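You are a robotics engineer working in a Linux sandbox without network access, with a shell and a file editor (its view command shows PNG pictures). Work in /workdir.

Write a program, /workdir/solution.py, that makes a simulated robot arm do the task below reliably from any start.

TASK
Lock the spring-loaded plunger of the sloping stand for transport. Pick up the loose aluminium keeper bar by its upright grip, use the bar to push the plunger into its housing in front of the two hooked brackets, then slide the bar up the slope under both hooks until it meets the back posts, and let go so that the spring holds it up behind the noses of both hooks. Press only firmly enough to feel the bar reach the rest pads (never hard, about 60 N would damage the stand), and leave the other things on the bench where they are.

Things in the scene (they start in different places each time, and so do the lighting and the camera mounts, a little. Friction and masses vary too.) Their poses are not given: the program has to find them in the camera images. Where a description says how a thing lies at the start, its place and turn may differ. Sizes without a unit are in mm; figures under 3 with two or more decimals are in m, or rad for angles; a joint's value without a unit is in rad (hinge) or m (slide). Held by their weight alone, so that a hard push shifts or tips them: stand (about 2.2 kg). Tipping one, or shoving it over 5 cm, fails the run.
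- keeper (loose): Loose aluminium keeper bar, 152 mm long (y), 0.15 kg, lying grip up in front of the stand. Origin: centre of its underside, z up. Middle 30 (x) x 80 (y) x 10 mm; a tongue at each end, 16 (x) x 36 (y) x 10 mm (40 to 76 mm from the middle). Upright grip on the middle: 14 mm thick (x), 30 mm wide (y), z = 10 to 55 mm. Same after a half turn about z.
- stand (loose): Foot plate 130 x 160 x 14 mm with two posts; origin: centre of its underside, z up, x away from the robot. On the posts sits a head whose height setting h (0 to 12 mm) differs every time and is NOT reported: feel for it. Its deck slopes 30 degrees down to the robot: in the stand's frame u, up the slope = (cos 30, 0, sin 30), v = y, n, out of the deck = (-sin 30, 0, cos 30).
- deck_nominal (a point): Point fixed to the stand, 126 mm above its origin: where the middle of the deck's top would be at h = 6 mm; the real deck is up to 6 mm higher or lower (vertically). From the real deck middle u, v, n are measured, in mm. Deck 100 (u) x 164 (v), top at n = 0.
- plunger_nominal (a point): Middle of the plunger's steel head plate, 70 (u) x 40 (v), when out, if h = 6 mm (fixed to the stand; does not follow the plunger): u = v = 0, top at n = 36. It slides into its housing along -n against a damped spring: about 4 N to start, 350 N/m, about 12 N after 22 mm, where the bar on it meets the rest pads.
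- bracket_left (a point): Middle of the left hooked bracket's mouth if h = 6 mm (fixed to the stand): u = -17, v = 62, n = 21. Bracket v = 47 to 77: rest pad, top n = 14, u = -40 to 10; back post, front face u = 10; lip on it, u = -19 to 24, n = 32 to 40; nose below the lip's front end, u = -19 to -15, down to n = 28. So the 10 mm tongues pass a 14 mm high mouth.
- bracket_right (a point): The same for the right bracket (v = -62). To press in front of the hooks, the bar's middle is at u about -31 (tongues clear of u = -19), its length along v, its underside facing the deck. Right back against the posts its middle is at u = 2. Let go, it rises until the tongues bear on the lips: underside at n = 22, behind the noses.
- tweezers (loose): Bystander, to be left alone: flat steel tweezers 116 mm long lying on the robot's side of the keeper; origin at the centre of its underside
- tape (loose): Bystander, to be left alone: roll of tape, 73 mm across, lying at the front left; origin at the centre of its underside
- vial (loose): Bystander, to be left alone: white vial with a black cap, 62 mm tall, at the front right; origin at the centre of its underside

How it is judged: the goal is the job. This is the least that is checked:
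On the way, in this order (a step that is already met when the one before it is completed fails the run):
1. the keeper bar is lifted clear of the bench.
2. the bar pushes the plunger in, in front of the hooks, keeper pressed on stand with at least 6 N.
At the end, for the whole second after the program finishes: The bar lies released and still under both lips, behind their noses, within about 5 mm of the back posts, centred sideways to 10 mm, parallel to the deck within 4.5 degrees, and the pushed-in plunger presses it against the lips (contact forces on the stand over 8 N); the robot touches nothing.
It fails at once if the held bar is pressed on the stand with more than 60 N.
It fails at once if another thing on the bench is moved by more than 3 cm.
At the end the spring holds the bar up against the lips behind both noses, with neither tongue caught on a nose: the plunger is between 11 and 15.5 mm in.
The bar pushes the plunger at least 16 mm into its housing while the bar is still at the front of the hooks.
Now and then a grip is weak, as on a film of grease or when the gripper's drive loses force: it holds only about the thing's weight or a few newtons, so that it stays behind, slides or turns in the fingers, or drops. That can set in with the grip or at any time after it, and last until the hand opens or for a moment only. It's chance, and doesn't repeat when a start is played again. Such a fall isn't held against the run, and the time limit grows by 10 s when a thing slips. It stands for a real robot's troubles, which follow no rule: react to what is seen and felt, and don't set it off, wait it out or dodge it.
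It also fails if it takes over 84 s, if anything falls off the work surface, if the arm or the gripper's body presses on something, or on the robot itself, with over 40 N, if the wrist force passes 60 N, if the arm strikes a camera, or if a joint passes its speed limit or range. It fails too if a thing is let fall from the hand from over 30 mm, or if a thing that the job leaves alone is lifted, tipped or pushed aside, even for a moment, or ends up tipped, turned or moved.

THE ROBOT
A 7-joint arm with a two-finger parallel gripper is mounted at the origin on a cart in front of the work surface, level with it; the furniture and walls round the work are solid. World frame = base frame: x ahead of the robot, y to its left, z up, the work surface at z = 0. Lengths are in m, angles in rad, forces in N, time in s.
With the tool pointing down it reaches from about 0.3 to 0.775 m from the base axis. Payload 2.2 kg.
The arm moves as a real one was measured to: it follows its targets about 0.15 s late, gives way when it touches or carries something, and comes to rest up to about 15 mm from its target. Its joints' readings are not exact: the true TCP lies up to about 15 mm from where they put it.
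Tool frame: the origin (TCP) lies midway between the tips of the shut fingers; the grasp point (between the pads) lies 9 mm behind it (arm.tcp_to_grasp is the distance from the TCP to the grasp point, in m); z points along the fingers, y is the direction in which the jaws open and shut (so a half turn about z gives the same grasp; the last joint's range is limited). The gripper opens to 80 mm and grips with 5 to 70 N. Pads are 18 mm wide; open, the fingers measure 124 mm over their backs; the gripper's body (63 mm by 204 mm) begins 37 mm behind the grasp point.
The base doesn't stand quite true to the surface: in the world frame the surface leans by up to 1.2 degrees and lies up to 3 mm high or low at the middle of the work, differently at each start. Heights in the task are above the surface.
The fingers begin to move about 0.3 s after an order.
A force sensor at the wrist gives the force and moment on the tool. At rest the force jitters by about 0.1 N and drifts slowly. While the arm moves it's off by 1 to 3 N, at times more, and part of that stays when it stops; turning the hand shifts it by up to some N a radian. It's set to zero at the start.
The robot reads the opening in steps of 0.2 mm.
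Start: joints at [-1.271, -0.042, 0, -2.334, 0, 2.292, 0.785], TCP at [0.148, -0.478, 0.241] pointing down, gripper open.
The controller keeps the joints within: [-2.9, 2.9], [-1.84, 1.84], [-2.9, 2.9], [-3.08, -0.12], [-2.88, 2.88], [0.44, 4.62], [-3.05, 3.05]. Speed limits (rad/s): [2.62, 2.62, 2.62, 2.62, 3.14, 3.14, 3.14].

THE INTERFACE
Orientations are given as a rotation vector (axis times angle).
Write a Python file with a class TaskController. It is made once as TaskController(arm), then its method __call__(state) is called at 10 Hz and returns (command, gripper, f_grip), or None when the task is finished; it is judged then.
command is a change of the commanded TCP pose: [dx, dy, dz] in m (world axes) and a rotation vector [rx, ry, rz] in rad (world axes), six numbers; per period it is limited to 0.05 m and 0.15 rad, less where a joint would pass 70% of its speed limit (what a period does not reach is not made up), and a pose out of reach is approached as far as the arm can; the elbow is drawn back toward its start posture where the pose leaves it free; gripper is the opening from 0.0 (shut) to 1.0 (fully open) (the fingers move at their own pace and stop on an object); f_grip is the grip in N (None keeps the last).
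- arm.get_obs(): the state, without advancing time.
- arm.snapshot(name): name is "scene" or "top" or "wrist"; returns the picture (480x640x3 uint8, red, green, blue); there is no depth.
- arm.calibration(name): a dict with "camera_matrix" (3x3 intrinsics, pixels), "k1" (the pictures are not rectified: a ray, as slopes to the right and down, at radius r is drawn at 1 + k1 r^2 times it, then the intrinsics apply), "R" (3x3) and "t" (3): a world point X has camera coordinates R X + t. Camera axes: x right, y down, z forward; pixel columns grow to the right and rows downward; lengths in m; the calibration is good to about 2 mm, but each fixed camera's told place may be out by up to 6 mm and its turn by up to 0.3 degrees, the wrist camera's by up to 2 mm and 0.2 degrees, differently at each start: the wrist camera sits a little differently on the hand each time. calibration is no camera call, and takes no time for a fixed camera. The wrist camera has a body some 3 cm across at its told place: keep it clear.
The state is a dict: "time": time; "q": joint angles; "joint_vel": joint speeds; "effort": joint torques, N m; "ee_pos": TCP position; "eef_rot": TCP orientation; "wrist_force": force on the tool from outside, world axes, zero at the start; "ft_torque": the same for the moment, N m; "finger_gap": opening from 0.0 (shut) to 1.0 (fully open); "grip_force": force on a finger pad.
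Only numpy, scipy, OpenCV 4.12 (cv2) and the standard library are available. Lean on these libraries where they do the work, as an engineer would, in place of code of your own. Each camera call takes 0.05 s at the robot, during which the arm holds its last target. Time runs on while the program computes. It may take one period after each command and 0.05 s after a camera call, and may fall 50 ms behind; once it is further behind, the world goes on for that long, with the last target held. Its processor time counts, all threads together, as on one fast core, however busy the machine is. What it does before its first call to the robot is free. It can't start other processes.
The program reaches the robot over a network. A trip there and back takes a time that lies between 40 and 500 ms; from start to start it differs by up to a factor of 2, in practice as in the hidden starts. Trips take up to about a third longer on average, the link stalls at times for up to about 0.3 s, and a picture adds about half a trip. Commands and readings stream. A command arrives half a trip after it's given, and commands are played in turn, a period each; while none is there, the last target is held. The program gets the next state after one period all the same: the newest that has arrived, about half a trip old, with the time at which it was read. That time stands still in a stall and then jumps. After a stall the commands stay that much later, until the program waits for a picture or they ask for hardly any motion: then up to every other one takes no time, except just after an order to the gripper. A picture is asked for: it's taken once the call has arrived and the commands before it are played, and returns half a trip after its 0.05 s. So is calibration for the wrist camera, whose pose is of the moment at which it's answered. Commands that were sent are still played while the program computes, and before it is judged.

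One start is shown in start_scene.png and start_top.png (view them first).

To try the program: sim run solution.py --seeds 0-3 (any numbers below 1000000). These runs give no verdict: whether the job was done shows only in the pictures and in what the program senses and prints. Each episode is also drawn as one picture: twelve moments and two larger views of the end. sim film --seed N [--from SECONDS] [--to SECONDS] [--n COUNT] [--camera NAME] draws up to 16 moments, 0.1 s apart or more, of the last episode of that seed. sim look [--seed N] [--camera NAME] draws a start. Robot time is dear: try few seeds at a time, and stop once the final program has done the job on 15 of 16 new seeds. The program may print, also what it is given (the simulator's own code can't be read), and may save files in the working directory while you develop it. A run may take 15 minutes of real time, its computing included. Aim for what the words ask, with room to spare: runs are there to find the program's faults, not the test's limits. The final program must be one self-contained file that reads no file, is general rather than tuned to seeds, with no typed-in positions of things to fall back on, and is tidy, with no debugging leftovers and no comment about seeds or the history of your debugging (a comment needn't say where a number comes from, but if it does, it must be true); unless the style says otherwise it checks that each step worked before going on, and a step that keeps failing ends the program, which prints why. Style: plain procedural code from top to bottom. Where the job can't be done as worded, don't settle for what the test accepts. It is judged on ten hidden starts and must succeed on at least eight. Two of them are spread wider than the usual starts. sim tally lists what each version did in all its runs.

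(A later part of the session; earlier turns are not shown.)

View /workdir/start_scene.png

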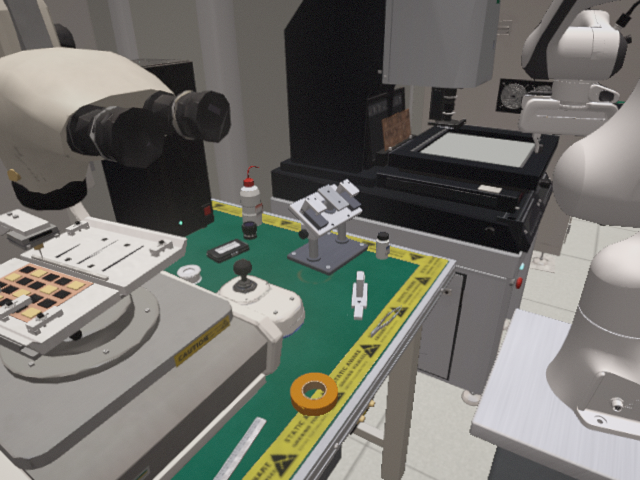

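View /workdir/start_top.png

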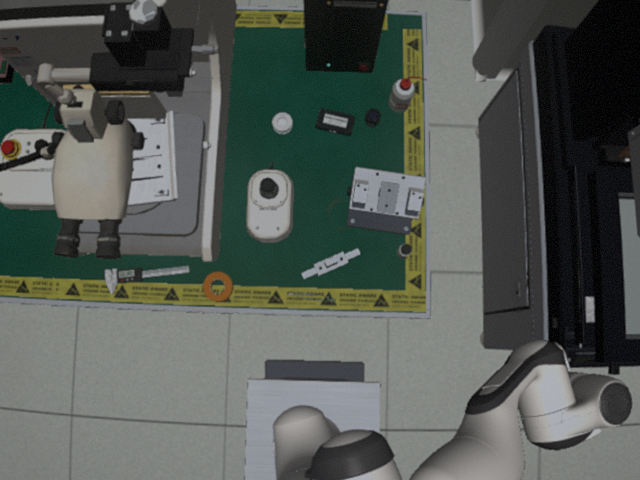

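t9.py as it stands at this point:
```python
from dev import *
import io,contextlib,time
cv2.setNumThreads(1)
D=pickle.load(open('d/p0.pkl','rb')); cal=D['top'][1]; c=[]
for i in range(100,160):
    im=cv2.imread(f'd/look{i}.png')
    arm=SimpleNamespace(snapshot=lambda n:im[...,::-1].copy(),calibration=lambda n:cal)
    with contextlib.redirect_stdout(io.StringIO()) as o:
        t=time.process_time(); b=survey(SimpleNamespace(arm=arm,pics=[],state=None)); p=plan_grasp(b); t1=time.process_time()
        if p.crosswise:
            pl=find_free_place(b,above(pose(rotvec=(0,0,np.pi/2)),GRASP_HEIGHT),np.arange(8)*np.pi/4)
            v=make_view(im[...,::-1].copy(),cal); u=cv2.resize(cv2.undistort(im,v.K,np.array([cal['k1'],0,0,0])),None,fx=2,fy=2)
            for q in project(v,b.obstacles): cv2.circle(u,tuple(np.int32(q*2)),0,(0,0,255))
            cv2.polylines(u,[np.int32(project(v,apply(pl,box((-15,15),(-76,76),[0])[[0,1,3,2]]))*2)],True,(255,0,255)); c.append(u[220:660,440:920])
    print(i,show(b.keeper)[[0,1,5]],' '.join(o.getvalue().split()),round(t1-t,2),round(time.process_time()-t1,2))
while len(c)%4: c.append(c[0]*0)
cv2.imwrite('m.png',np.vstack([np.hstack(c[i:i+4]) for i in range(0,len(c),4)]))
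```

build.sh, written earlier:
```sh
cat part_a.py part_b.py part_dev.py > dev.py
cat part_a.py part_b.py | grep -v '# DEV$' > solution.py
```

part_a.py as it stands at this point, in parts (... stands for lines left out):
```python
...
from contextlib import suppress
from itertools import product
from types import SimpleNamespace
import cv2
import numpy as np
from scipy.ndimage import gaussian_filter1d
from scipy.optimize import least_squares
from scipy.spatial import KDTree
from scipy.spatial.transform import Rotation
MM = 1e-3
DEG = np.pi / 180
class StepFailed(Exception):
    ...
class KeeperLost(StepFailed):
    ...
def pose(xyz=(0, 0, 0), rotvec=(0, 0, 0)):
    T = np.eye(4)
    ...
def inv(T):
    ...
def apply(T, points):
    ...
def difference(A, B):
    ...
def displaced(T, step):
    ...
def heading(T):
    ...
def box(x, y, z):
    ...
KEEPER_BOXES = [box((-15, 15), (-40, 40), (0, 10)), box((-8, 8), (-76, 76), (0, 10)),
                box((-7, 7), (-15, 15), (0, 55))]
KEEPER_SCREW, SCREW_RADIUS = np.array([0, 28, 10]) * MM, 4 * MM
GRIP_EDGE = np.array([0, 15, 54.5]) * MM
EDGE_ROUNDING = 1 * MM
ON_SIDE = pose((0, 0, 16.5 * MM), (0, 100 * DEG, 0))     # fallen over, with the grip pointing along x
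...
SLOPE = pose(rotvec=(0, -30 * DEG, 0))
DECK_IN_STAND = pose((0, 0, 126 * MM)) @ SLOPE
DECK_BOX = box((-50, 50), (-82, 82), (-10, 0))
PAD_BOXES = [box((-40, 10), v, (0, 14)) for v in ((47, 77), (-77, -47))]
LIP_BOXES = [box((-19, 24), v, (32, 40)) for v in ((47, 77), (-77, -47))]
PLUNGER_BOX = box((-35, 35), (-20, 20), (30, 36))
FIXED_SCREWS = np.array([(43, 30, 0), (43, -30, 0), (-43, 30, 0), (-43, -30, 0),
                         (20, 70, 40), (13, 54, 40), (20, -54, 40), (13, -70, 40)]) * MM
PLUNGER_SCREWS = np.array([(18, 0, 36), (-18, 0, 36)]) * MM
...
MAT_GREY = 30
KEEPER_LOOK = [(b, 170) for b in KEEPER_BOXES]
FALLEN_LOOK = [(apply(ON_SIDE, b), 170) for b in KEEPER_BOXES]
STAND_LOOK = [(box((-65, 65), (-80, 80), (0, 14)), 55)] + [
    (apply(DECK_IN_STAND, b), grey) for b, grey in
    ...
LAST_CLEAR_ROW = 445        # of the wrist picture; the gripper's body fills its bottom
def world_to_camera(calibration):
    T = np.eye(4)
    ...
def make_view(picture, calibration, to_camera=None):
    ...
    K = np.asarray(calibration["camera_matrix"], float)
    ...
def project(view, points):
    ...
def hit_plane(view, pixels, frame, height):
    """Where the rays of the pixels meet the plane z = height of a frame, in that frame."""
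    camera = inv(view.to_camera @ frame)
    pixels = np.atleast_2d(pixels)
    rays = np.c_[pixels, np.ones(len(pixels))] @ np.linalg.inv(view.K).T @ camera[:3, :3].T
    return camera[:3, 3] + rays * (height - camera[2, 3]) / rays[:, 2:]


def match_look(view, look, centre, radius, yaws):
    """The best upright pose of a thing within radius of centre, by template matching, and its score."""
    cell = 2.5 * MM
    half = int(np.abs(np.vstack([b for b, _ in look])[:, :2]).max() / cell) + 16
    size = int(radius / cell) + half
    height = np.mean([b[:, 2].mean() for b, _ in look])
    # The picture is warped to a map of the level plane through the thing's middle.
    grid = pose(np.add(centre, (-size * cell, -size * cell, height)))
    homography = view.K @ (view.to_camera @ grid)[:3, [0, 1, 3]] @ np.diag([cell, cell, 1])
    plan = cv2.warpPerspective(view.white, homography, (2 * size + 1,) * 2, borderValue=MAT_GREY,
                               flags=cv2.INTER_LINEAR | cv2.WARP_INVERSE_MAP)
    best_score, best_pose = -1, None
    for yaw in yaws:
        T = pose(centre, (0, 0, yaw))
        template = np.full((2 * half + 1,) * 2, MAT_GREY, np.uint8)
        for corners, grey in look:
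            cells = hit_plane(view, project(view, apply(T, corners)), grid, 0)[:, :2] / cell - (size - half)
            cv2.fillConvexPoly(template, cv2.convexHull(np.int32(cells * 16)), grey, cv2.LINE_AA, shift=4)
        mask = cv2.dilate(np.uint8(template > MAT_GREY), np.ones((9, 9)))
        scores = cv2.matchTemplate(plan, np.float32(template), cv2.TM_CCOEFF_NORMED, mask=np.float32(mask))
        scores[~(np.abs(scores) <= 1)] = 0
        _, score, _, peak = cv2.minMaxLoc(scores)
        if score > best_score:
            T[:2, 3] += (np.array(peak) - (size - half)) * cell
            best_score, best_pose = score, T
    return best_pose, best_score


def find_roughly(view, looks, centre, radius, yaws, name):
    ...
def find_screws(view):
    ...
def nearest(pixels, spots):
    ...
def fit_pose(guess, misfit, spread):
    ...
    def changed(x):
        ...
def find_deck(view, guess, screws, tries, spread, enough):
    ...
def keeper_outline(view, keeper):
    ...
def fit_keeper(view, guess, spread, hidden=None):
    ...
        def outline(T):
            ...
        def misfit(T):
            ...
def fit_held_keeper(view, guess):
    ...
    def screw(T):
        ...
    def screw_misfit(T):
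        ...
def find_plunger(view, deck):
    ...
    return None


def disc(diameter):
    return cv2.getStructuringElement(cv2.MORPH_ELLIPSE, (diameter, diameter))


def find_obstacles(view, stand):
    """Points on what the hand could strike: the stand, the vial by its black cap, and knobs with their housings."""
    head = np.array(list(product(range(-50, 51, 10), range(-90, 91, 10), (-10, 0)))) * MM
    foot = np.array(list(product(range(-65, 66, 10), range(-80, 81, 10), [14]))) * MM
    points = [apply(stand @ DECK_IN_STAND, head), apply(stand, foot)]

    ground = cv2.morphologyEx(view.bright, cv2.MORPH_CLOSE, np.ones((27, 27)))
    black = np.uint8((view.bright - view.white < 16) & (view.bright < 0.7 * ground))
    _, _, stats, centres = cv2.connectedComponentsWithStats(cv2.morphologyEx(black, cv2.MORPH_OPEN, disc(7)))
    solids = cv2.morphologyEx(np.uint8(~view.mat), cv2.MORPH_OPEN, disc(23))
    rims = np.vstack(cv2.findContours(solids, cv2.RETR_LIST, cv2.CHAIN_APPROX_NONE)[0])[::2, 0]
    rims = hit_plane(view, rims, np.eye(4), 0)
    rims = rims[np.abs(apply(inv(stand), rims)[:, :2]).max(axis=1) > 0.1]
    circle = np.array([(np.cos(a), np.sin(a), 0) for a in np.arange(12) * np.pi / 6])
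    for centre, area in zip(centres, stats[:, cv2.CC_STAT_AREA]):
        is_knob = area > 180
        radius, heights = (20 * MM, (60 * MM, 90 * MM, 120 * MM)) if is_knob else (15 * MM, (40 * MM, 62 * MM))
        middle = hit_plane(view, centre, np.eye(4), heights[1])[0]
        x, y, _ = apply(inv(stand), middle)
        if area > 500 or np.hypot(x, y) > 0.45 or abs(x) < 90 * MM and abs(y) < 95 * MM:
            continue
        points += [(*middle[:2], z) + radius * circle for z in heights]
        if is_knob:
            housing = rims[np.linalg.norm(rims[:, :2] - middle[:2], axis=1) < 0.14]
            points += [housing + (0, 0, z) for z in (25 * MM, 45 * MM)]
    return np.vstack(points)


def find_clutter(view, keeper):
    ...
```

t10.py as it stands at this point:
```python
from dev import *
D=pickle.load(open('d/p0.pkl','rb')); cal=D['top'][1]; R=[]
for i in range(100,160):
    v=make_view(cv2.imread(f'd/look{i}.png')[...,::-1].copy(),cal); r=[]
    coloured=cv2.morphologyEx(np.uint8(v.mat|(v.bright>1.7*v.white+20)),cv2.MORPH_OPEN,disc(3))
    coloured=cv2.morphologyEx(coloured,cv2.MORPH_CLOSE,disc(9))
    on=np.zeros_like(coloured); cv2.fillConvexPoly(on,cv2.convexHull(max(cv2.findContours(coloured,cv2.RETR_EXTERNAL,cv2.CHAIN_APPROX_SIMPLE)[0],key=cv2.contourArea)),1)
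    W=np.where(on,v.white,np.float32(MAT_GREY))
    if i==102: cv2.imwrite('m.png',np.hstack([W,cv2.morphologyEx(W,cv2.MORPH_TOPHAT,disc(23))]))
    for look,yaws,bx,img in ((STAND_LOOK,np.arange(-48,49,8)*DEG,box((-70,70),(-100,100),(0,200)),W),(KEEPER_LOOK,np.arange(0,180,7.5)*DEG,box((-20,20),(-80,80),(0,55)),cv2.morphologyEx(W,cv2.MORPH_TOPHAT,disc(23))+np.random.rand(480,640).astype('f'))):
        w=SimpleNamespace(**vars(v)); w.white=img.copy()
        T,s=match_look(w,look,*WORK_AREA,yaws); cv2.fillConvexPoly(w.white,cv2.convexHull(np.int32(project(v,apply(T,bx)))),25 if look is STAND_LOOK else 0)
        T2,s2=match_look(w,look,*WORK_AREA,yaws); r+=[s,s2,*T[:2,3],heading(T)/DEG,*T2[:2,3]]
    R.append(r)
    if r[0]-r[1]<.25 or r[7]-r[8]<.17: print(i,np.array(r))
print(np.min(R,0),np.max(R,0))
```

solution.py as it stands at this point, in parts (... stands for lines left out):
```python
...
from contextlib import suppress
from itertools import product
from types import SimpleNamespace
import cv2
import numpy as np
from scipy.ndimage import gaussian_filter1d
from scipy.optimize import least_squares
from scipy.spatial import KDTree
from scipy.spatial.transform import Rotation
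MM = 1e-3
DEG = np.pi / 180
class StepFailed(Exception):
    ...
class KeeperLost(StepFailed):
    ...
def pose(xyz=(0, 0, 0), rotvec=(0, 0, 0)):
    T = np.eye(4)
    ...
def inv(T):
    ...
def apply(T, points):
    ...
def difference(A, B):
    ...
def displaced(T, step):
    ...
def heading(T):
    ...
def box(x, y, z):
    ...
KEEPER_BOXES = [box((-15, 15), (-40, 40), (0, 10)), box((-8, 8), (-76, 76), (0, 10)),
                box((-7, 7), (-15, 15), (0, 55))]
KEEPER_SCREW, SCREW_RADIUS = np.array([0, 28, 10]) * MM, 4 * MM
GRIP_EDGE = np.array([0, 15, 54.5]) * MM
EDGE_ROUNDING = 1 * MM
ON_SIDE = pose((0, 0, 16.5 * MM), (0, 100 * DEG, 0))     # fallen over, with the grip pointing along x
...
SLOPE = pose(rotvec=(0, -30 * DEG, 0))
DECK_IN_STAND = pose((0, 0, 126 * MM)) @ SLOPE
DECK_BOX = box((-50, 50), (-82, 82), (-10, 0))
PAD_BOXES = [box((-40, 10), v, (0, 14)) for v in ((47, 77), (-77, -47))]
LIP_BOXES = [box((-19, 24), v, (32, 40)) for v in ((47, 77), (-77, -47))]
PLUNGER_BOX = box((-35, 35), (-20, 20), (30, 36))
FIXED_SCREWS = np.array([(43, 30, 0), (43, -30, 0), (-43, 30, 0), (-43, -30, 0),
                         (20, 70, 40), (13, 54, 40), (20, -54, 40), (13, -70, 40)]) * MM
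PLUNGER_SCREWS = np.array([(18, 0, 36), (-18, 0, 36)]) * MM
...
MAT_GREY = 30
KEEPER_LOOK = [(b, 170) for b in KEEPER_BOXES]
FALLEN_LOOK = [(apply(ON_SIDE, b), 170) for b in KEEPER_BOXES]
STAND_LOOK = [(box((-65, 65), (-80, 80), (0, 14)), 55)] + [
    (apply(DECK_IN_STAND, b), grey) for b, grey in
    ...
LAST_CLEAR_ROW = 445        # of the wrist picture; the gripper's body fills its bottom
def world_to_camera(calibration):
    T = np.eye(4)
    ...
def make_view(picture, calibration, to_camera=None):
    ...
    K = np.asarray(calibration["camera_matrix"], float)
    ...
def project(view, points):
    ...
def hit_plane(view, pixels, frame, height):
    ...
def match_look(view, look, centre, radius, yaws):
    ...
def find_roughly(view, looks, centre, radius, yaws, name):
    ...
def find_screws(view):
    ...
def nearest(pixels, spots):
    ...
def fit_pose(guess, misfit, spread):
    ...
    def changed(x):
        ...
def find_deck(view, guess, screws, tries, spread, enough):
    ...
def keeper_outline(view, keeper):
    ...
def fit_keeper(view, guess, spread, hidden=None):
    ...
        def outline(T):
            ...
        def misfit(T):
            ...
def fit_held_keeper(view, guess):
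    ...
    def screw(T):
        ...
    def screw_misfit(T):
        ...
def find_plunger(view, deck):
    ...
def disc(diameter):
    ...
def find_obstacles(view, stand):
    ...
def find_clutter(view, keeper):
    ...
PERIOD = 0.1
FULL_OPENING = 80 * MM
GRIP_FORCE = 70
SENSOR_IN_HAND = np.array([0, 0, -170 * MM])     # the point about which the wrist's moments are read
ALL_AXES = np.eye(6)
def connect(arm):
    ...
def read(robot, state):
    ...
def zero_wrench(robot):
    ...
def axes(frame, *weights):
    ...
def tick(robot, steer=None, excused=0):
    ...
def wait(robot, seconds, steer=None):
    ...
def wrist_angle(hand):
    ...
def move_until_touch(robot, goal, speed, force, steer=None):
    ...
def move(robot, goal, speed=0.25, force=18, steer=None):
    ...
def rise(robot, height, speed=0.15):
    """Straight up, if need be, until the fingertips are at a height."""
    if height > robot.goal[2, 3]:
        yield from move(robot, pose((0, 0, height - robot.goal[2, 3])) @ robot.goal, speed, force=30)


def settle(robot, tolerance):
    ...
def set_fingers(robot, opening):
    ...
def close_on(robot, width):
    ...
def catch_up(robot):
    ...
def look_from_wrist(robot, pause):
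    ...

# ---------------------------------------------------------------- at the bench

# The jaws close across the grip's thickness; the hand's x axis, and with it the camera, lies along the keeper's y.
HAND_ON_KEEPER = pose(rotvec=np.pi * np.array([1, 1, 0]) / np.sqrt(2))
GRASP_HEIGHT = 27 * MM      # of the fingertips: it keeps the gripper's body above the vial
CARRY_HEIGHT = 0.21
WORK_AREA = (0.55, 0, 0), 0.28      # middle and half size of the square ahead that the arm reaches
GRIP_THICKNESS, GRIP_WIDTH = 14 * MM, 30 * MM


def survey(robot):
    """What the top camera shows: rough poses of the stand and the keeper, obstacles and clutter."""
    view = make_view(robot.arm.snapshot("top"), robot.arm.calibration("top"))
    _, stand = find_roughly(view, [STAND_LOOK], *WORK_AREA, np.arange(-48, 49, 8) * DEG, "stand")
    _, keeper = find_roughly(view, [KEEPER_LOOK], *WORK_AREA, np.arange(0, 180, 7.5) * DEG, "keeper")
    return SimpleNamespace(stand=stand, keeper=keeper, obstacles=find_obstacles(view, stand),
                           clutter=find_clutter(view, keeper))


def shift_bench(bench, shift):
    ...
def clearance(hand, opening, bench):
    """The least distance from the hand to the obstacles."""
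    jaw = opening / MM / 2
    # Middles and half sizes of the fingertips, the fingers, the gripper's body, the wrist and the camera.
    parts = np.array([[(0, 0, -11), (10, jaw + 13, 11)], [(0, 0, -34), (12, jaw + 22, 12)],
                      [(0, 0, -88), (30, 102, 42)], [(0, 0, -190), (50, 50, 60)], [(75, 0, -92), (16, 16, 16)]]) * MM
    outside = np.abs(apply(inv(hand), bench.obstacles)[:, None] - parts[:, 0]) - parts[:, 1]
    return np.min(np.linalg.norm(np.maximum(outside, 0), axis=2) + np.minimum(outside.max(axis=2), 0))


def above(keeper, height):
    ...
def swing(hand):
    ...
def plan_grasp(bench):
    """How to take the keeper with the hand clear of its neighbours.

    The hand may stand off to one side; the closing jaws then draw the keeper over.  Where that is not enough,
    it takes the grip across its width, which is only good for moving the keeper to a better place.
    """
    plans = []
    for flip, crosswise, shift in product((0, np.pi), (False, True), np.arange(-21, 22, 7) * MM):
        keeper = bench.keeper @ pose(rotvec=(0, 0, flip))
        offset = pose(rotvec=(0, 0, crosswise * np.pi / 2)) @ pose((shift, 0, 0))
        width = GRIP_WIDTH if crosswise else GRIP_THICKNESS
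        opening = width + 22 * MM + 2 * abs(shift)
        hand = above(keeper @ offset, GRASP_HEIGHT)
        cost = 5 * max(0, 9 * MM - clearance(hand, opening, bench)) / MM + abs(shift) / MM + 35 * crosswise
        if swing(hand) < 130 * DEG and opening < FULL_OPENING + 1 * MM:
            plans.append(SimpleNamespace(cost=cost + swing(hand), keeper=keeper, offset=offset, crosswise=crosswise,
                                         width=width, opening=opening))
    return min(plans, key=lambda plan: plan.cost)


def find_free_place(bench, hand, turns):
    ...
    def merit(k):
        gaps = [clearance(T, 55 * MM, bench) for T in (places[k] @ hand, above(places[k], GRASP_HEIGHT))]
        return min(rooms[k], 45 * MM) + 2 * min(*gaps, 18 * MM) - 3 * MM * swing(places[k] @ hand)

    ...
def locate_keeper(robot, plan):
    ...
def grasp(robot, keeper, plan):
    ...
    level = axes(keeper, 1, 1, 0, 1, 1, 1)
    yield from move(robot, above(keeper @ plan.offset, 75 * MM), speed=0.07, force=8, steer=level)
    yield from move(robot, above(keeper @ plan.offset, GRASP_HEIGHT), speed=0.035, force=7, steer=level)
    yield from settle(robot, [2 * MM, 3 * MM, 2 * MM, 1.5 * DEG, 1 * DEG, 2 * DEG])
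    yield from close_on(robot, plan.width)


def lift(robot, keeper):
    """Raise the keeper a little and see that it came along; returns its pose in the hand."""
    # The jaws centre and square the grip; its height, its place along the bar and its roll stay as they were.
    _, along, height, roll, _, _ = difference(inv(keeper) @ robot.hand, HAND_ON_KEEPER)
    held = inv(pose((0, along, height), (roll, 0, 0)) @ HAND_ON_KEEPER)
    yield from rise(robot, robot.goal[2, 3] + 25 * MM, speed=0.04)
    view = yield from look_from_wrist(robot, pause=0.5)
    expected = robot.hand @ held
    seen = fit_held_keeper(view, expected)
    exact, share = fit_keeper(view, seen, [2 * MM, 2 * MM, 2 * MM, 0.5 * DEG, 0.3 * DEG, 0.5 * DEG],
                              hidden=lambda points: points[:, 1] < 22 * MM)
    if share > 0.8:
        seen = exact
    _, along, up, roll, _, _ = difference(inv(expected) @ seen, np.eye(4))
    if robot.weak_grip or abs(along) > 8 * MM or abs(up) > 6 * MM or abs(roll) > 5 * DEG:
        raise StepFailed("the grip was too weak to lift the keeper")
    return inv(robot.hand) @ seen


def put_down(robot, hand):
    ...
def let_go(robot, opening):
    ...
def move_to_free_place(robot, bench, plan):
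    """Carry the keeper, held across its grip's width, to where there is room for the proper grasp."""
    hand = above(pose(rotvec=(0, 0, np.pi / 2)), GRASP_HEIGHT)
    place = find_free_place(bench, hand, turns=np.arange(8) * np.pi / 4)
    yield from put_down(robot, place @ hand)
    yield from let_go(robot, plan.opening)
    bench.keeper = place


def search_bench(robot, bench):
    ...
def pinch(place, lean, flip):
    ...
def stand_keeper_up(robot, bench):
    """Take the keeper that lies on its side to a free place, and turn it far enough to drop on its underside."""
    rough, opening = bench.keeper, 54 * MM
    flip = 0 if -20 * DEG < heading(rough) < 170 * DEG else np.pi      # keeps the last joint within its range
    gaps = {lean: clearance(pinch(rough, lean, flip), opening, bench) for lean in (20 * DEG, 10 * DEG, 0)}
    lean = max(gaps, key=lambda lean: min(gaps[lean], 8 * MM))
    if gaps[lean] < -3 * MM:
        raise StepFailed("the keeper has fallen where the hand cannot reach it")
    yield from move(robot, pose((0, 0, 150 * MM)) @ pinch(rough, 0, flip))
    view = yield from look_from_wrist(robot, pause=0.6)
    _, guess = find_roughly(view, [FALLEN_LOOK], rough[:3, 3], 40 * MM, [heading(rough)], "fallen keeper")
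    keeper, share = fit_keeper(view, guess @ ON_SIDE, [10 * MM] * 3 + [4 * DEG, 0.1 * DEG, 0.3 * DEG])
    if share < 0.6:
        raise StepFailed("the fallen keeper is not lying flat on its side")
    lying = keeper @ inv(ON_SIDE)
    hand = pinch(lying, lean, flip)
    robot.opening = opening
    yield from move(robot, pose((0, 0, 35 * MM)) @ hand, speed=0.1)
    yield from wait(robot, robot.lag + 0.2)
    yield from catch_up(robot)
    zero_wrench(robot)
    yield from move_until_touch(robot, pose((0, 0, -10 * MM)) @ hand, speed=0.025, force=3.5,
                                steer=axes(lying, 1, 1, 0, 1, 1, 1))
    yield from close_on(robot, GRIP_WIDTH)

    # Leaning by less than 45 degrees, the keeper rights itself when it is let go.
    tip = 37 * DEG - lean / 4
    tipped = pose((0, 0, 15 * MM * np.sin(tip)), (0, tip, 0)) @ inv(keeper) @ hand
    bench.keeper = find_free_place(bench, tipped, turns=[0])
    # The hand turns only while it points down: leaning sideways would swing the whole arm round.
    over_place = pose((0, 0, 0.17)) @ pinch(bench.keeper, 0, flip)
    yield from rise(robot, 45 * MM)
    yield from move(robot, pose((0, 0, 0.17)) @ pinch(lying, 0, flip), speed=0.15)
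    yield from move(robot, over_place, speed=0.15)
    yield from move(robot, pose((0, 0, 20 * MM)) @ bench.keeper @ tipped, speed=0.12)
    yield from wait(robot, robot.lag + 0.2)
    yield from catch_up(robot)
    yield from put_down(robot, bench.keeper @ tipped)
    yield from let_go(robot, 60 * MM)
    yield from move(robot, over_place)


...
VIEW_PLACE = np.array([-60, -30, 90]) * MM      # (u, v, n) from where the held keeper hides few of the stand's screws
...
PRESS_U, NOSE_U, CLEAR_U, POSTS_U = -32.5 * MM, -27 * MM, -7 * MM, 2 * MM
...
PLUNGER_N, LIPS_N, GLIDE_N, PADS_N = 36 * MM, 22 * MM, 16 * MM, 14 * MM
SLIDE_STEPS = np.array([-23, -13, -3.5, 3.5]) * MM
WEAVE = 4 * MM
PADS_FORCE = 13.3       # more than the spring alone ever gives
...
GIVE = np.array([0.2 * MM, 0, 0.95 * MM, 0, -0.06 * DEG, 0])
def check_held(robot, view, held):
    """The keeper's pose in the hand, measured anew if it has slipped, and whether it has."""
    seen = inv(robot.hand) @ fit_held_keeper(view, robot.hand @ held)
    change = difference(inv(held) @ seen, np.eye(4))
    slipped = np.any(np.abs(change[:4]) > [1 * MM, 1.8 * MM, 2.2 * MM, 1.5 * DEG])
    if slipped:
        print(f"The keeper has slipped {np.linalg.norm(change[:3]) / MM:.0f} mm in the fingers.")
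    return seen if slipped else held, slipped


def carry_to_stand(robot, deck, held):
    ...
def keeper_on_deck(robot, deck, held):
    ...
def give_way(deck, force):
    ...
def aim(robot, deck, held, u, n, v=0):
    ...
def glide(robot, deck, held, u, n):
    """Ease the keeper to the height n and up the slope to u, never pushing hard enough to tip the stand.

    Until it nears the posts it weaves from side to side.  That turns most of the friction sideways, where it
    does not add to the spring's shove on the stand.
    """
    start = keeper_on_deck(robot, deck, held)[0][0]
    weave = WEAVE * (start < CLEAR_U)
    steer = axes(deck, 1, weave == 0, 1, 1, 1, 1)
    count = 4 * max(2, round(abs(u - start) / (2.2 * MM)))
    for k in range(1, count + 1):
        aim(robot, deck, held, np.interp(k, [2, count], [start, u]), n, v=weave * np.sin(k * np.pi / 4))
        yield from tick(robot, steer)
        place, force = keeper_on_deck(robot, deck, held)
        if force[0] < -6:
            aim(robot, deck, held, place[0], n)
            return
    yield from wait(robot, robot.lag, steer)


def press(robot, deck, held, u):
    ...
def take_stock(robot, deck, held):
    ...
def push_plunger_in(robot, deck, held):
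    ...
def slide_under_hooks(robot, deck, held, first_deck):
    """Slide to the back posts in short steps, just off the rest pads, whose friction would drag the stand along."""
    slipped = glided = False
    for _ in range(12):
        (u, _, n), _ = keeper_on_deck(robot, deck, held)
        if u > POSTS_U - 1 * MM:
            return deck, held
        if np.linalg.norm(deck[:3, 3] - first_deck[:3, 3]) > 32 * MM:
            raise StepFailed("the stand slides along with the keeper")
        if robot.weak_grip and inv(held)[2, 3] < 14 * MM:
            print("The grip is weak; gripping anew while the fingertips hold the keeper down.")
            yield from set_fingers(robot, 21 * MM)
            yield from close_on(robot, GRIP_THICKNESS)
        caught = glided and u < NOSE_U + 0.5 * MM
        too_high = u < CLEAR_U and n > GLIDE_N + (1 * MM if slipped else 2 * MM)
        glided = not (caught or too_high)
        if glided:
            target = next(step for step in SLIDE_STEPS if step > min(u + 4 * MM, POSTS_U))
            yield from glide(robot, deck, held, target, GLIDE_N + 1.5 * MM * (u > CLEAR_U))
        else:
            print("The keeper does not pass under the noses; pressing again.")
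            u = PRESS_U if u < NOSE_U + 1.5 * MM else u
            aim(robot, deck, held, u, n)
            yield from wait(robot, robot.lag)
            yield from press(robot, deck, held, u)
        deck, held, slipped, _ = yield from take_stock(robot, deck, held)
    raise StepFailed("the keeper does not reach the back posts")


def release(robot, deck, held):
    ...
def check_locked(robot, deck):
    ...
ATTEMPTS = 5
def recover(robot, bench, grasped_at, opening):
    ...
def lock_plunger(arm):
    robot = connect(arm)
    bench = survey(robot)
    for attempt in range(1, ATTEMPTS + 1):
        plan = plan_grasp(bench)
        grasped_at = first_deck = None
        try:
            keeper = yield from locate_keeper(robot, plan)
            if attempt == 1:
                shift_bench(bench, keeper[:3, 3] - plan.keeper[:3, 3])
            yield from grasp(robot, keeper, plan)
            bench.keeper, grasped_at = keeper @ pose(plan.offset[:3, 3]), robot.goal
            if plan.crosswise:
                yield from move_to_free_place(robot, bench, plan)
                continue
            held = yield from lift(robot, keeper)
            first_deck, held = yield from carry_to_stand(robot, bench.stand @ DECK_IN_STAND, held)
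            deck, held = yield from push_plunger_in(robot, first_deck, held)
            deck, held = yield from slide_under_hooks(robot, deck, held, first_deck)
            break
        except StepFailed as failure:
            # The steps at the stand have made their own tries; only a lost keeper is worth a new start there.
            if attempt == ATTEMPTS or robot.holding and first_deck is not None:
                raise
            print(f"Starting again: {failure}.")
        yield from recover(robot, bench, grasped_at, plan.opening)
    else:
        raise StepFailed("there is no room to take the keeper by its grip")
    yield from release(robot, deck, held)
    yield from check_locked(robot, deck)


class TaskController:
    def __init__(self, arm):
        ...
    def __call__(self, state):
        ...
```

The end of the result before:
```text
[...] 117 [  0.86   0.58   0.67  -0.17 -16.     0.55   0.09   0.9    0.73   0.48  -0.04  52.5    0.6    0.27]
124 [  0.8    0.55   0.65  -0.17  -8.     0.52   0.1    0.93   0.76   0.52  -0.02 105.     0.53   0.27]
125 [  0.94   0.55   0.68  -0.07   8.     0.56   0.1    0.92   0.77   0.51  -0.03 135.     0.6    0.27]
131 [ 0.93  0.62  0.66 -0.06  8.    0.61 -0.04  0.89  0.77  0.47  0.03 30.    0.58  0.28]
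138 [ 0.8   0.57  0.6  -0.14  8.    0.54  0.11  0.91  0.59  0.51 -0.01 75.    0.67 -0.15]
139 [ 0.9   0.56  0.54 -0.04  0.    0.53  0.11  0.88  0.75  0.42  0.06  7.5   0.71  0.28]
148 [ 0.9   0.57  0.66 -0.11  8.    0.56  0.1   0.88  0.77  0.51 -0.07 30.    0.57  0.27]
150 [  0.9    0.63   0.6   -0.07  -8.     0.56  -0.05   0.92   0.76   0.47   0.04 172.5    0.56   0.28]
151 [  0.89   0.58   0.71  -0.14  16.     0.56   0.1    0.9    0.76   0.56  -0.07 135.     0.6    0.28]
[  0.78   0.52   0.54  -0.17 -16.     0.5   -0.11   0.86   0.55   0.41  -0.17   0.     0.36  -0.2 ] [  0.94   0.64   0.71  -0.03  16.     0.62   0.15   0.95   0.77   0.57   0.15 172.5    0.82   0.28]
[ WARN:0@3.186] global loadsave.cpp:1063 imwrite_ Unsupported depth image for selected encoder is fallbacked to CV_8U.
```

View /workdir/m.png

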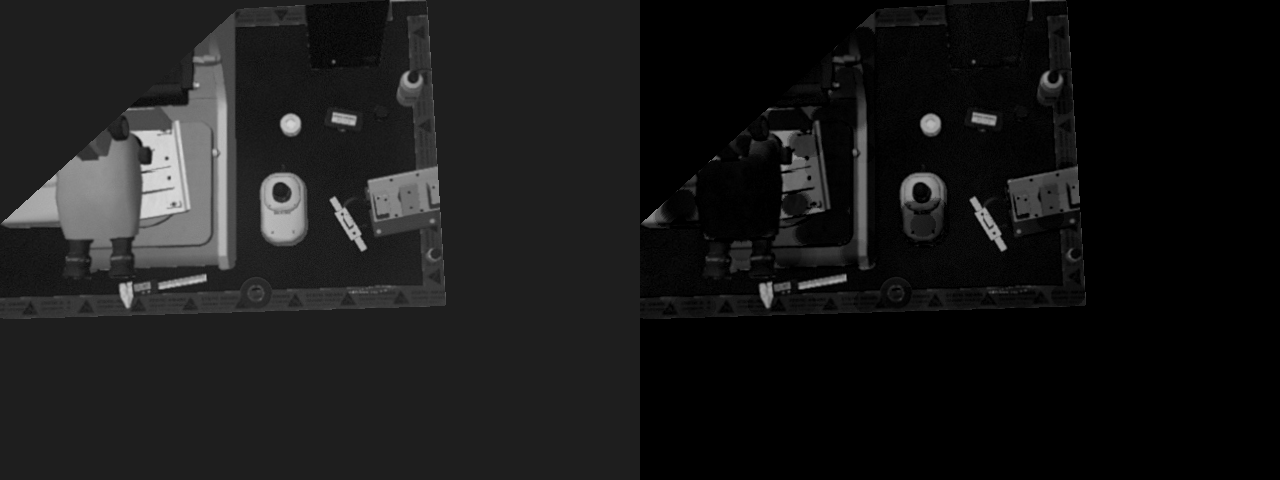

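```bash
cd /workdir; python3 - <<'E'
s=open('part_a.py').read()
i=s.index('def disc('); j=s.index('def find_obstacles'); disc=s[i:j]; s=s[:i]+s[j:]
s=s.replace('def match_look',disc+'''def without_floor(view):
    """The view with all that lies outside the bench's coloured mat and border blanked."""
    coloured = cv2.morphologyEx(np.uint8(view.mat | (view.bright > 1.7 * view.white + 20)), cv2.MORPH_OPEN, disc(3))
    coloured = cv2.morphologyEx(coloured, cv2.MORPH_CLOSE, disc(9))
    edge = max(cv2.findContours(coloured, cv2.RETR_EXTERNAL, cv2.CHAIN_APPROX_SIMPLE)[0], key=cv2.contourArea)
    bench = cv2.fillConvexPoly(np.zeros_like(coloured), cv2.convexHull(edge), 1)
    return SimpleNamespace(**{**vars(view), "white": np.where(bench, view.white, np.float32(MAT_GREY))})


def without_broad_things(view):
    """The view with all that is much broader than the keeper dimmed."""
    return SimpleNamespace(**{**vars(view), "white": cv2.morphologyEx(view.white, cv2.MORPH_TOPHAT, disc(23))})


def match_look''')
s=s.replace("np.uint8(template > MAT_GREY), np.ones((9, 9)))","np.uint8(template > MAT_GREY), disc(15))")
s=s.replace("        scores[~(np.abs(scores) <= 1)] = 0\n","        scores[~(np.abs(scores) <= 1)] = 0      # blank stretches have no score\n")
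s=s.replace("    best_score, best_pose = -1, None\n","    plan += np.float32(np.indices(plan.shape).sum(axis=0) % 2)      # so that no stretch is blank\n    best_score, best_pose = -1, None\n").replace("        scores[~(np.abs(scores) <= 1)] = 0      # blank stretches have no score\n","")
s=s.replace("      # so that no stretch is blank","      # a blank stretch would have no score")
open('part_a.py','w').write(s)

s=open('part_b.py').read()
s=s.replace("""    _, stand = find_roughly(view, [STAND_LOOK], *WORK_AREA, np.arange(-48, 49, 8) * DEG, "stand")
    _, keeper = find_roughly(view, [KEEPER_LOOK], *WORK_AREA, np.arange(0, 180, 7.5) * DEG, "keeper")
""","""    bench = without_floor(view)
    _, stand = find_roughly(bench, [STAND_LOOK], *WORK_AREA, np.arange(-48, 49, 8) * DEG, "stand")
    _, keeper = find_roughly(without_broad_things(bench), [KEEPER_LOOK], *WORK_AREA, np.arange(0, 180, 7.5) * DEG,
                             "keeper")
""").replace("WORK_AREA = (0.55, 0, 0), 0.28","WORK_AREA = (0.55, 0, 0), 0.25")
s=s.replace('''    """The least distance from the hand to the obstacles."""''','''    """The least distances to the obstacles from the fingertips, the fingers, the body, the wrist and the camera."""''')
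s=s.replace("    # Middles and half sizes of the fingertips, the fingers, the gripper's body, the wrist and the camera.\n","    # The parts' middles and half sizes.\n")
s=s.replace("np.minimum(outside.max(axis=2), 0))","np.minimum(outside.max(axis=2), 0), axis=0)")
s=s.replace("        cost = 5 * max(0, 9 * MM - clearance(hand, opening, bench)) / MM + abs(shift) / MM + 35 * crosswise\n","""        lack = np.maximum(0, np.array([5, 5, 10, 10, 10]) * MM - clearance(hand, opening, bench)).sum()
        cost = (5 * lack + abs(shift)) / MM + 35 * crosswise
""")
s=s.replace("round(clearance(above(b.keeper @ b.offset, GRASP_HEIGHT), b.opening, bench) / MM)","(clearance(above(b.keeper @ b.offset, GRASP_HEIGHT), b.opening, bench) / MM).round()")
s=s.replace("[clearance(T, 55 * MM, bench) for","[clearance(T, 55 * MM, bench).min() for").replace("round(clearance(T, 55 * MM, bench) / MM)","round(clearance(T, 55 * MM, bench).min() / MM)")
s=s.replace("opening, bench) for lean in","opening, bench).min() for lean in")
s=s.replace('''def lift(robot, keeper):
    """Raise the keeper a little and see that it came along; returns its pose in the hand."""
    # The jaws centre and square the grip; its height, its place along the bar and its roll stay as they were.
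    _, along, height, roll, _, _ = difference(inv(keeper) @ robot.hand, HAND_ON_KEEPER)
    held = inv(pose((0, along, height), (roll, 0, 0)) @ HAND_ON_KEEPER)
    yield from rise(robot, robot.goal[2, 3] + 25 * MM, speed=0.04)
    view = yield from look_from_wrist(robot, pause=0.5)
''','''def raise_clear(robot, bench):
    """Raise the keeper a little.  If it is caught under a neighbour's rim, draw it away and try again."""
    for _ in range(3):
        low = robot.goal
        yield from rise(robot, low[2, 3] + 25 * MM, speed=0.04)
        yield from wait(robot, robot.lag)
        if robot.wrench[2] > -6:
            return
        print("The keeper is caught under something; drawing it away.")
        offsets = low[:3, 3] - bench.obstacles
        distances = np.linalg.norm(offsets, axis=1)
        away = offsets[distances < distances.min() + 0.1].mean(axis=0) * (1, 1, 0)
        yield from move(robot, low, speed=0.04, force=30)
        yield from move(robot, pose(18 * MM * away / np.linalg.norm(away)) @ low, speed=0.03, force=30)
    raise StepFailed("the keeper cannot be lifted")


def lift(robot, bench, keeper):
    """Raise the keeper a little and see that it came along; returns its pose in the hand."""
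    # The jaws centre and square the grip; its height, its place along the bar and its roll stay as they were.
    _, along, height, roll, _, _ = difference(inv(keeper) @ robot.hand, HAND_ON_KEEPER)
    held = inv(pose((0, along, height), (roll, 0, 0)) @ HAND_ON_KEEPER)
    yield from raise_clear(robot, bench)
    view = yield from look_from_wrist(robot, pause=0.1)
''').replace("lift(robot, keeper)","lift(robot, bench, keeper)")
s=s.replace("""    yield from put_down(robot, place @ hand)
""","""    yield from raise_clear(robot, bench)
    yield from put_down(robot, place @ hand)
""")
s=s.replace("""    if height > robot.goal[2, 3]:
""","""    if height > robot.goal[2, 3]:
        robot.bias[:3] = 0      # what made up for friction on the way down would now push the hand outwards
""")
s=s.replace("    return seen if slipped else held, slipped","    return seen if slipped else held @ pose((change[0], 0, 0)), slipped")
s=s.replace("axes(deck, 1, weave == 0, 1, 1, 1, 1)","axes(deck, 1, 0.6 if weave else 1, 1, 1, 1, 1)")
s=s.replace("""    slipped = glided = False
""","""    slipped, target = False, None
""").replace("""        if u > POSTS_U - 1 * MM:
""","""        if target == SLIDE_STEPS[-1] and u > POSTS_U - 2 * MM:
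""").replace("caught = glided and u","caught = target is not None and u").replace("""        glided = not (caught or too_high)
        if glided:
            target = next(step for step in SLIDE_STEPS if step > min(u + 4 * MM, POSTS_U))
            yield from glide(robot, deck, held, target, GLIDE_N + 1.5 * MM * (u > CLEAR_U))
        else:
            print("The keeper does not pass under the noses; pressing again.")
            u = PRESS_U if u < NOSE_U + 1.5 * MM else u
            aim(robot, deck, held, u, n)
            yield from wait(robot, robot.lag)
            yield from press(robot, deck, held, u)
""","""        if caught or too_high:
            print("The keeper does not pass under the noses; pressing again.")
            u, target = PRESS_U if u < NOSE_U + 1.5 * MM else u, None
            aim(robot, deck, held, u, n)
            yield from wait(robot, robot.lag)
            yield from press(robot, deck, held, u)
        else:
            target = next(step for step in SLIDE_STEPS if step > min(u + 4 * MM, POSTS_U))
            yield from glide(robot, deck, held, target, GLIDE_N + 1.5 * MM * (u > CLEAR_U))
""")
open('part_b.py','w').write(s)
E
sh build.sh; cat > t10.py <<'E'
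from dev import *
D=pickle.load(open('d/p0.pkl','rb')); cal=D['top'][1]; R=[]
for i in range(100,160):
    v=without_floor(make_view(cv2.imread(f'd/look{i}.png')[...,::-1].copy(),cal)); r=[]
    for look,yaws,bx,w in ((STAND_LOOK,np.arange(-48,49,8)*DEG,box((-70,70),(-100,100),(0,200)),without_floor(v)),(KEEPER_LOOK,np.arange(0,180,7.5)*DEG,box((-20,20),(-80,80),(0,55)),without_broad_things(v))):
        T,s=match_look(w,look,*WORK_AREA,yaws); cv2.fillConvexPoly(w.white,cv2.convexHull(np.int32(project(v,apply(T,bx)))),25 if look is STAND_LOOK else 0)
        T2,s2=match_look(w,look,*WORK_AREA,yaws); r+=[s,s2,s-s2,*T[:2,3]]
    R.append(r)
print(np.min(R,0),np.max(R,0))
E
python3 t10.py; python3 t9.py | grep -c CROSS; sim run dev.py --seeds 102,111,121,138 | grep -v -e drawn -e printed
```

```text
[ 0.81  0.52  0.24  0.54 -0.17  0.88  0.55  0.26  0.41 -0.17] [ 0.95  0.6   0.39  0.71 -0.03  0.95  0.67  0.39  0.57  0.15]
9
seed 102: ran (56.98 s, 1.56 s of it while the program computed)
  peaks (forces smoothed over 0.04 s; joint_speed as a share of its limit): {'wrist_N': 13.32, 'joint_speed': 0.48}
    lag 0.42
       score stand [0.88]
       score keeper [0.94]
      grasp clearance [37. 32.  5. 16. 62.] shift 0 CROSS yaw 120
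       score keeper [0.84]
      5.6 keeper [537.8 -40.9   0.9   0.6  -1.  -61.2] share 1.0 vs top [ 6.2 -6.1  0.9  0.6 -1.  -1.2]
      8.5 settled [-0.5  2.   1.2  0.   0.5  0.6]
      free place [ 437.7   45.6 -174. ] room 51 gaps [38, 20]
      grasp clearance [ 37.  29.  28. 107.  71.] shift 0  yaw 96
       score keeper [0.9]
      22.0 keeper [435.2  45.2   2.9   1.1   0.    7.5] share 0.98 vs top [-2.5 -0.2  2.   1.1  0.   1.5]
      24.9 settled [ 0.5 -1.5  1.3  0.2 -0.1  0.4]
      27.5 held [-0.  -0.1 28.5  0.1  0.   0. ] change [-0.   1.2 -3.  -0.6] then [ 0.2  0.5  1.6 -0.3  0.   0.3] share 0.89 grip 70
      32.1 deck [ 575.8 -171.5  131.4    0.4  -30.5    8.8] vs guess [ 0.8  2.2  4.8 -0.2 -0.5 -1. ] held [-0.1 -0.3 -1.   0. ]
      38.8 pads [-32.3  -0.5  13.9  -0.1   0.   -0. ] [-0.7  2.1 14. ] n 12.8
      39.5 stand [0.5 0.3 0.1] bar [-32.9  -1.   13.9  -0.1  -0.1  -0.2] F [-0.4  1.5 11.1] felt -0.1 pl 13.8 held [-0.  -0.2 -0.7 -0.2]
      42.3 stand [ 0.3  0.2 -0. ] bar [-21.6  -3.5  16.2  -0.4   0.2   0.1] F [-1.2 -0.6 10.2] felt -0.4 pl 15.8 held [-0.1 -0.1 -0.7  0.2]
      44.9 stand [-0.1  0.1  0. ] bar [-12.4  -1.5  16.9  -0.2  -0.   -0. ] F [-1.5 -0.4  9.7] felt -0.1 pl 16.7 held [-0.  -0.2 -0.7 -0. ]
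      47.5 stand [-0.1  0.  -0. ] bar [-3.4 -1.2 16.3 -0.1  0.   0. ] F [-1.2 -0.5 10.2] felt 0.0 pl 16.0 held [-0.  -0.3 -0.9 -0.2]
      49.8 stand [ 1.4  0.1 -0. ] bar [ 2.  -0.1 17.6 -0.   0.1  0. ] F [-2.4 -0.4  9.3] felt -0.1 pl 17.4 held [-0.  -0.3 -1.1 -0.1]
      51.8 lips [ 1.9 -1.2 21.9 -0.1 -0.1 -0.2] [ 1.8 -0.9  0.4]
    Locked: the keeper is 0.2 mm from the posts and 0.9 mm off centre, the plunger 14.1 mm in.
    low grip [(52.3, 0)] [(52.3, 0)] 1
    saved d/r_2953.pkl end 55.4917
seed 111: ran (50.79 s, 1.06 s of it while the program computed)
  peaks (forces smoothed over 0.04 s; joint_speed as a share of its limit): {'wrist_N': 18.1, 'joint_speed': 0.7}
    lag 0.45
       score stand [0.93]
       score keeper [0.92]
      grasp clearance [ 7.  5. 28. 68. 58.] shift 0  yaw 80
       score keeper [0.71]
      4.8 keeper [468.3  66.    7.   -0.7  -0.  -10.2] share 0.98 vs top [ 7.2  7.3  7.  -0.7 -0.  -0.7]
      7.5 settled [ 0.1 -0.8  1.3  0.1  0.2 -0.2]
      10.2 held [-0.  -0.4 28.  -0.7  0.   0. ] change [ -2.9   0.  -18.8  -0.7] then [ 0.6 -0.6  1.7 -5.8  0.3  1.9] share 0.74 grip 3
    Starting again: the grip was too weak to lift the keeper.
       at 10.1583
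      grasp clearance [ 7.  5. 28. 70. 57.] shift 0  yaw 80
       score keeper [0.64]
      14.9 keeper [468.9  67.1   7.6  -0.9  -0.  -11.7] share 0.89 vs top [ 0.4  1.1  0.6 -0.2  0.  -1.5]
      17.8 settled [-2.  -1.1  1.3  0.  -0.3  0. ]
    The keeper is caught under something; drawing it away.
      22.6 held [ 0.   1.9 28.2  0.2  0.   0. ] change [-0.2  1.3  0.1 -0.5] then [ 0.3 -0.1 -0.3  0.2  0.1  0.9] share 0.89 grip 69
      26.8 deck [ 552.6 -122.8  139.4   -0.2  -30.6   -8.8] vs guess [ 0.3  0.8  7.2 -0.6 -0.6 -0.7] held [ 0.  -0.1 -0.3 -0. ]
      34.0 pads [-32.8  -0.5  10.7  -0.    0.   -0.1] [-2.4 -0.4 14.8] n 9.8
      34.7 stand [-1.1  0.9  0.1] bar [-29.4  -1.5  13.9  -0.3  -0.4   0.1] F [-1.9 -0.3 12.2] felt -0.1 pl 13.7 held [ 0.1 -0.   0.2 -0.4]
      37.0 stand [ 0.5  0.1 -0.1] bar [-17.8   0.1  14.   -0.   -0.7   1. ] F [-2.1  0.1 13. ] felt 0.2 pl 13.8 held [-0.  -0.2 -0.1 -0.7]
      38.8 stand [-0.2  0.   0. ] bar [-9.1 -0.4 14.8  0.4 -0.  -0.3] F [-1.7 -0.8 10.2] felt 0.2 pl 14.5 held [ 0.  -0.3 -0.1 -0.9]
      41.1 stand [-0.4 -0.1  0. ] bar [-3.6  1.5 16.9  0.1 -0.   0. ] F [-1.5 -0.3  9.5] felt 0.0 pl 16.5 held [-0.  -0.2 -0.5 -0.4]
      43.4 stand [-0.4 -0.2 -0. ] bar [ 2.  -0.4 19.   0.   0.4  0. ] F [-2.7  0.1  7.8] felt -0.1 pl 18.7 held [-0.  -0.1  0.2 -0.6]
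      45.4 lips [ 1.5 -0.1 22.   0.6  0.2  0.1] [ 1.1 -0.  -5. ]
    Locked: the keeper is 0.0 mm from the posts and 0.3 mm off centre, the plunger 14.0 mm in.
    low grip [(8.5, 9), (8.7, 3), (8.7, 3)] [(12.1, 3), (45.9, 32)] 34
    saved d/r_9e4b.pkl end 49.325
seed 121: ran (41.11 s, 0.94 s of it while the program computed)
  peaks (forces smoothed over 0.04 s; joint_speed as a share of its limit): {'wrist_N': 16.54, 'joint_speed': 0.47}
    lag 0.42
       score stand [0.94]
       score keeper [0.92]
      grasp clearance [ 7.  4. 22. 69. 58.] shift 0  yaw 88
       score keeper [0.76]
      4.8 keeper [476.8  58.9   7.6   0.7   0.   -3.2] share 0.97 vs top [11.6  4.3  7.6  0.7  0.  -1.2]
      7.6 settled [ 0.2  0.1  1.3  0.1  0.2 -0.1]
    The keeper is caught under something; drawing it away.
      12.4 held [ 0.  -0.8 28.1 -0.6  0.   0. ] change [ 0.6  1.5 -2.8 -0.6] then [ 0.4  0.4  1.7 -0.6  0.1  1. ] share 0.89 grip 69
      16.6 deck [646.5 -58.7 140.4   0.4 -30.5  -0.4] vs guess [ 1.   2.4  7.3  0.2 -0.5 -0.4] held [ 0.  -0.4 -1.3  0.4]
      23.6 pads [-32.5  -0.4  13.6  -0.1   0.1  -0. ] [-2.2  0.9 13.3] n 11.6
      24.4 stand [-0.4  0.7  0.2] bar [-30.4  -1.6  14.   -0.2  -0.1  -0.2] F [-1.8  0.6 10.9] felt 0.1 pl 13.8 held [ 0.  -0.4 -1.1  0.2]
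      26.6 stand [-0.1  0.2 -0. ] bar [-20.3   0.4  16.5  -0.1  -1.   -0. ] F [-1.9 -0.9  9.8] felt 0.1 pl 16.2 held [-0.1 -0.4 -1.1 -0. ]
      29.0 stand [-0.  -0.2 -0. ] bar [-11.9   1.4  16.2   0.1   0.1  -0. ] F [-1.8  1.   9.8] felt 0.3 pl 15.9 held [ 0.1 -0.4 -1.3  0.1]
      31.7 stand [ 0.  0. -0.] bar [-2.5 -0.6 16.   0.   0.  -0.1] F [-1.8  0.1  9.9] felt 0.1 pl 15.7 held [-0.  -0.4 -1.1 -0. ]
      33.9 stand [0.3 0.  0. ] bar [ 2.  -0.7 16.5 -0.   0.3  0.1] F [-3.3 -0.7  8.8] felt 0.1 pl 16.2 held [ 0.  -0.3 -0.9 -0.1]
      35.9 lips [ 1.9 -0.8 21.8 -0.2  0.1  0.2] [-0.4 -0.4  1.9]
    Locked: the keeper is 0.1 mm from the posts and 0.6 mm off centre, the plunger 14.2 mm in.
    low grip [(36.4, 6)] [(36.4, 6)] 1
    saved d/r_c644.pkl end 39.6417
seed 138: ran (41.79 s, 1.1 s of it while the program computed)
  peaks (forces smoothed over 0.04 s; joint_speed as a share of its limit): {'wrist_N': 13.19, 'joint_speed': 0.52}
    lag 0.42
       score stand [0.82]
       score keeper [0.94]
      grasp clearance [47. 48. 24. 49. 14.] shift 0  yaw -17
       score keeper [0.9]
      4.2 keeper [ 521.3  -29.7    4.     2.     0.  -107.7] share 0.96 vs top [-2.9  8.3  4.   2.   0.  -0.7]
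      6.9 settled [-1.5 -0.2  1.2  0.4 -0.2 -0.1]
      9.6 held [ 0.   2.2 28.2  0.3  0.   0. ] change [-1.9 -2.  -2.8 -0.6] then [-0.1  0.6  1.5 -0.3  0.  -0.2] share 0.9 grip 70
      15.2 deck [ 605.3 -172.5  128.5   -0.6  -29.7    6.5] vs guess [-7.7  3.3  2.8 -1.4  0.3 -1.3] held [-0.1 -0.2 -0.3 -0.4]
      22.5 pads [-30.6  -0.9  11.9  -0.1  -0.3   0.5] [-0.7  0.6 13.5] n 9.2
      23.3 stand [ 4.8  0.2 -0.1] bar [-33.4  -1.6  13.    0.1  -0.2   1.2] F [-0.6  1.1 12. ] felt -0.3 pl 13.7 held [ 0.  -0.1 -0.1 -0.4]
      26.4 stand [ 2.5  0.3 -0.4] bar [-24.2  -0.3  17.5   0.1   0.1   0.4] F [-1.6  0.7  9.3] felt 0.1 pl 17.1 held [-0.  -0.2 -1.  -0.4]
      29.5 stand [-0.1  0.1 -0.1] bar [-12.    1.2  16.    0.2   0.2   0.1] F [-1.3  1.2 10.1] felt 0.1 pl 15.6 held [ 0.  -0.2 -0.9 -0.4]
      32.3 stand [ 0.   0.3 -0. ] bar [-2.8 -2.4 15.8 -0.3 -0.  -0. ] F [-1.5 -0.5 10. ] felt -0.3 pl 15.5 held [-0.  -0.1 -0.8 -0.1]
      34.6 stand [ 2.9  0.1 -0.3] bar [ 2.1 -0.3 18.9 -0.2 -0.3  0.1] F [-2.  -0.4  8.6] felt -0.2 pl 18.7 held [-0.  -0.  -0.6 -0.2]
      36.5 lips [ 3.4  0.1 21.   0.3 -0.7 -0.6] [ 1.9 -1.4 -3.2]
    Locked: the keeper is 0.5 mm from the posts and 0.1 mm off centre, the plunger 14.0 mm in.
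    low grip [(37.0, 4)] [(37.0, 4)] 1
    saved d/r_15cf.pkl end 40.35
4 run
```

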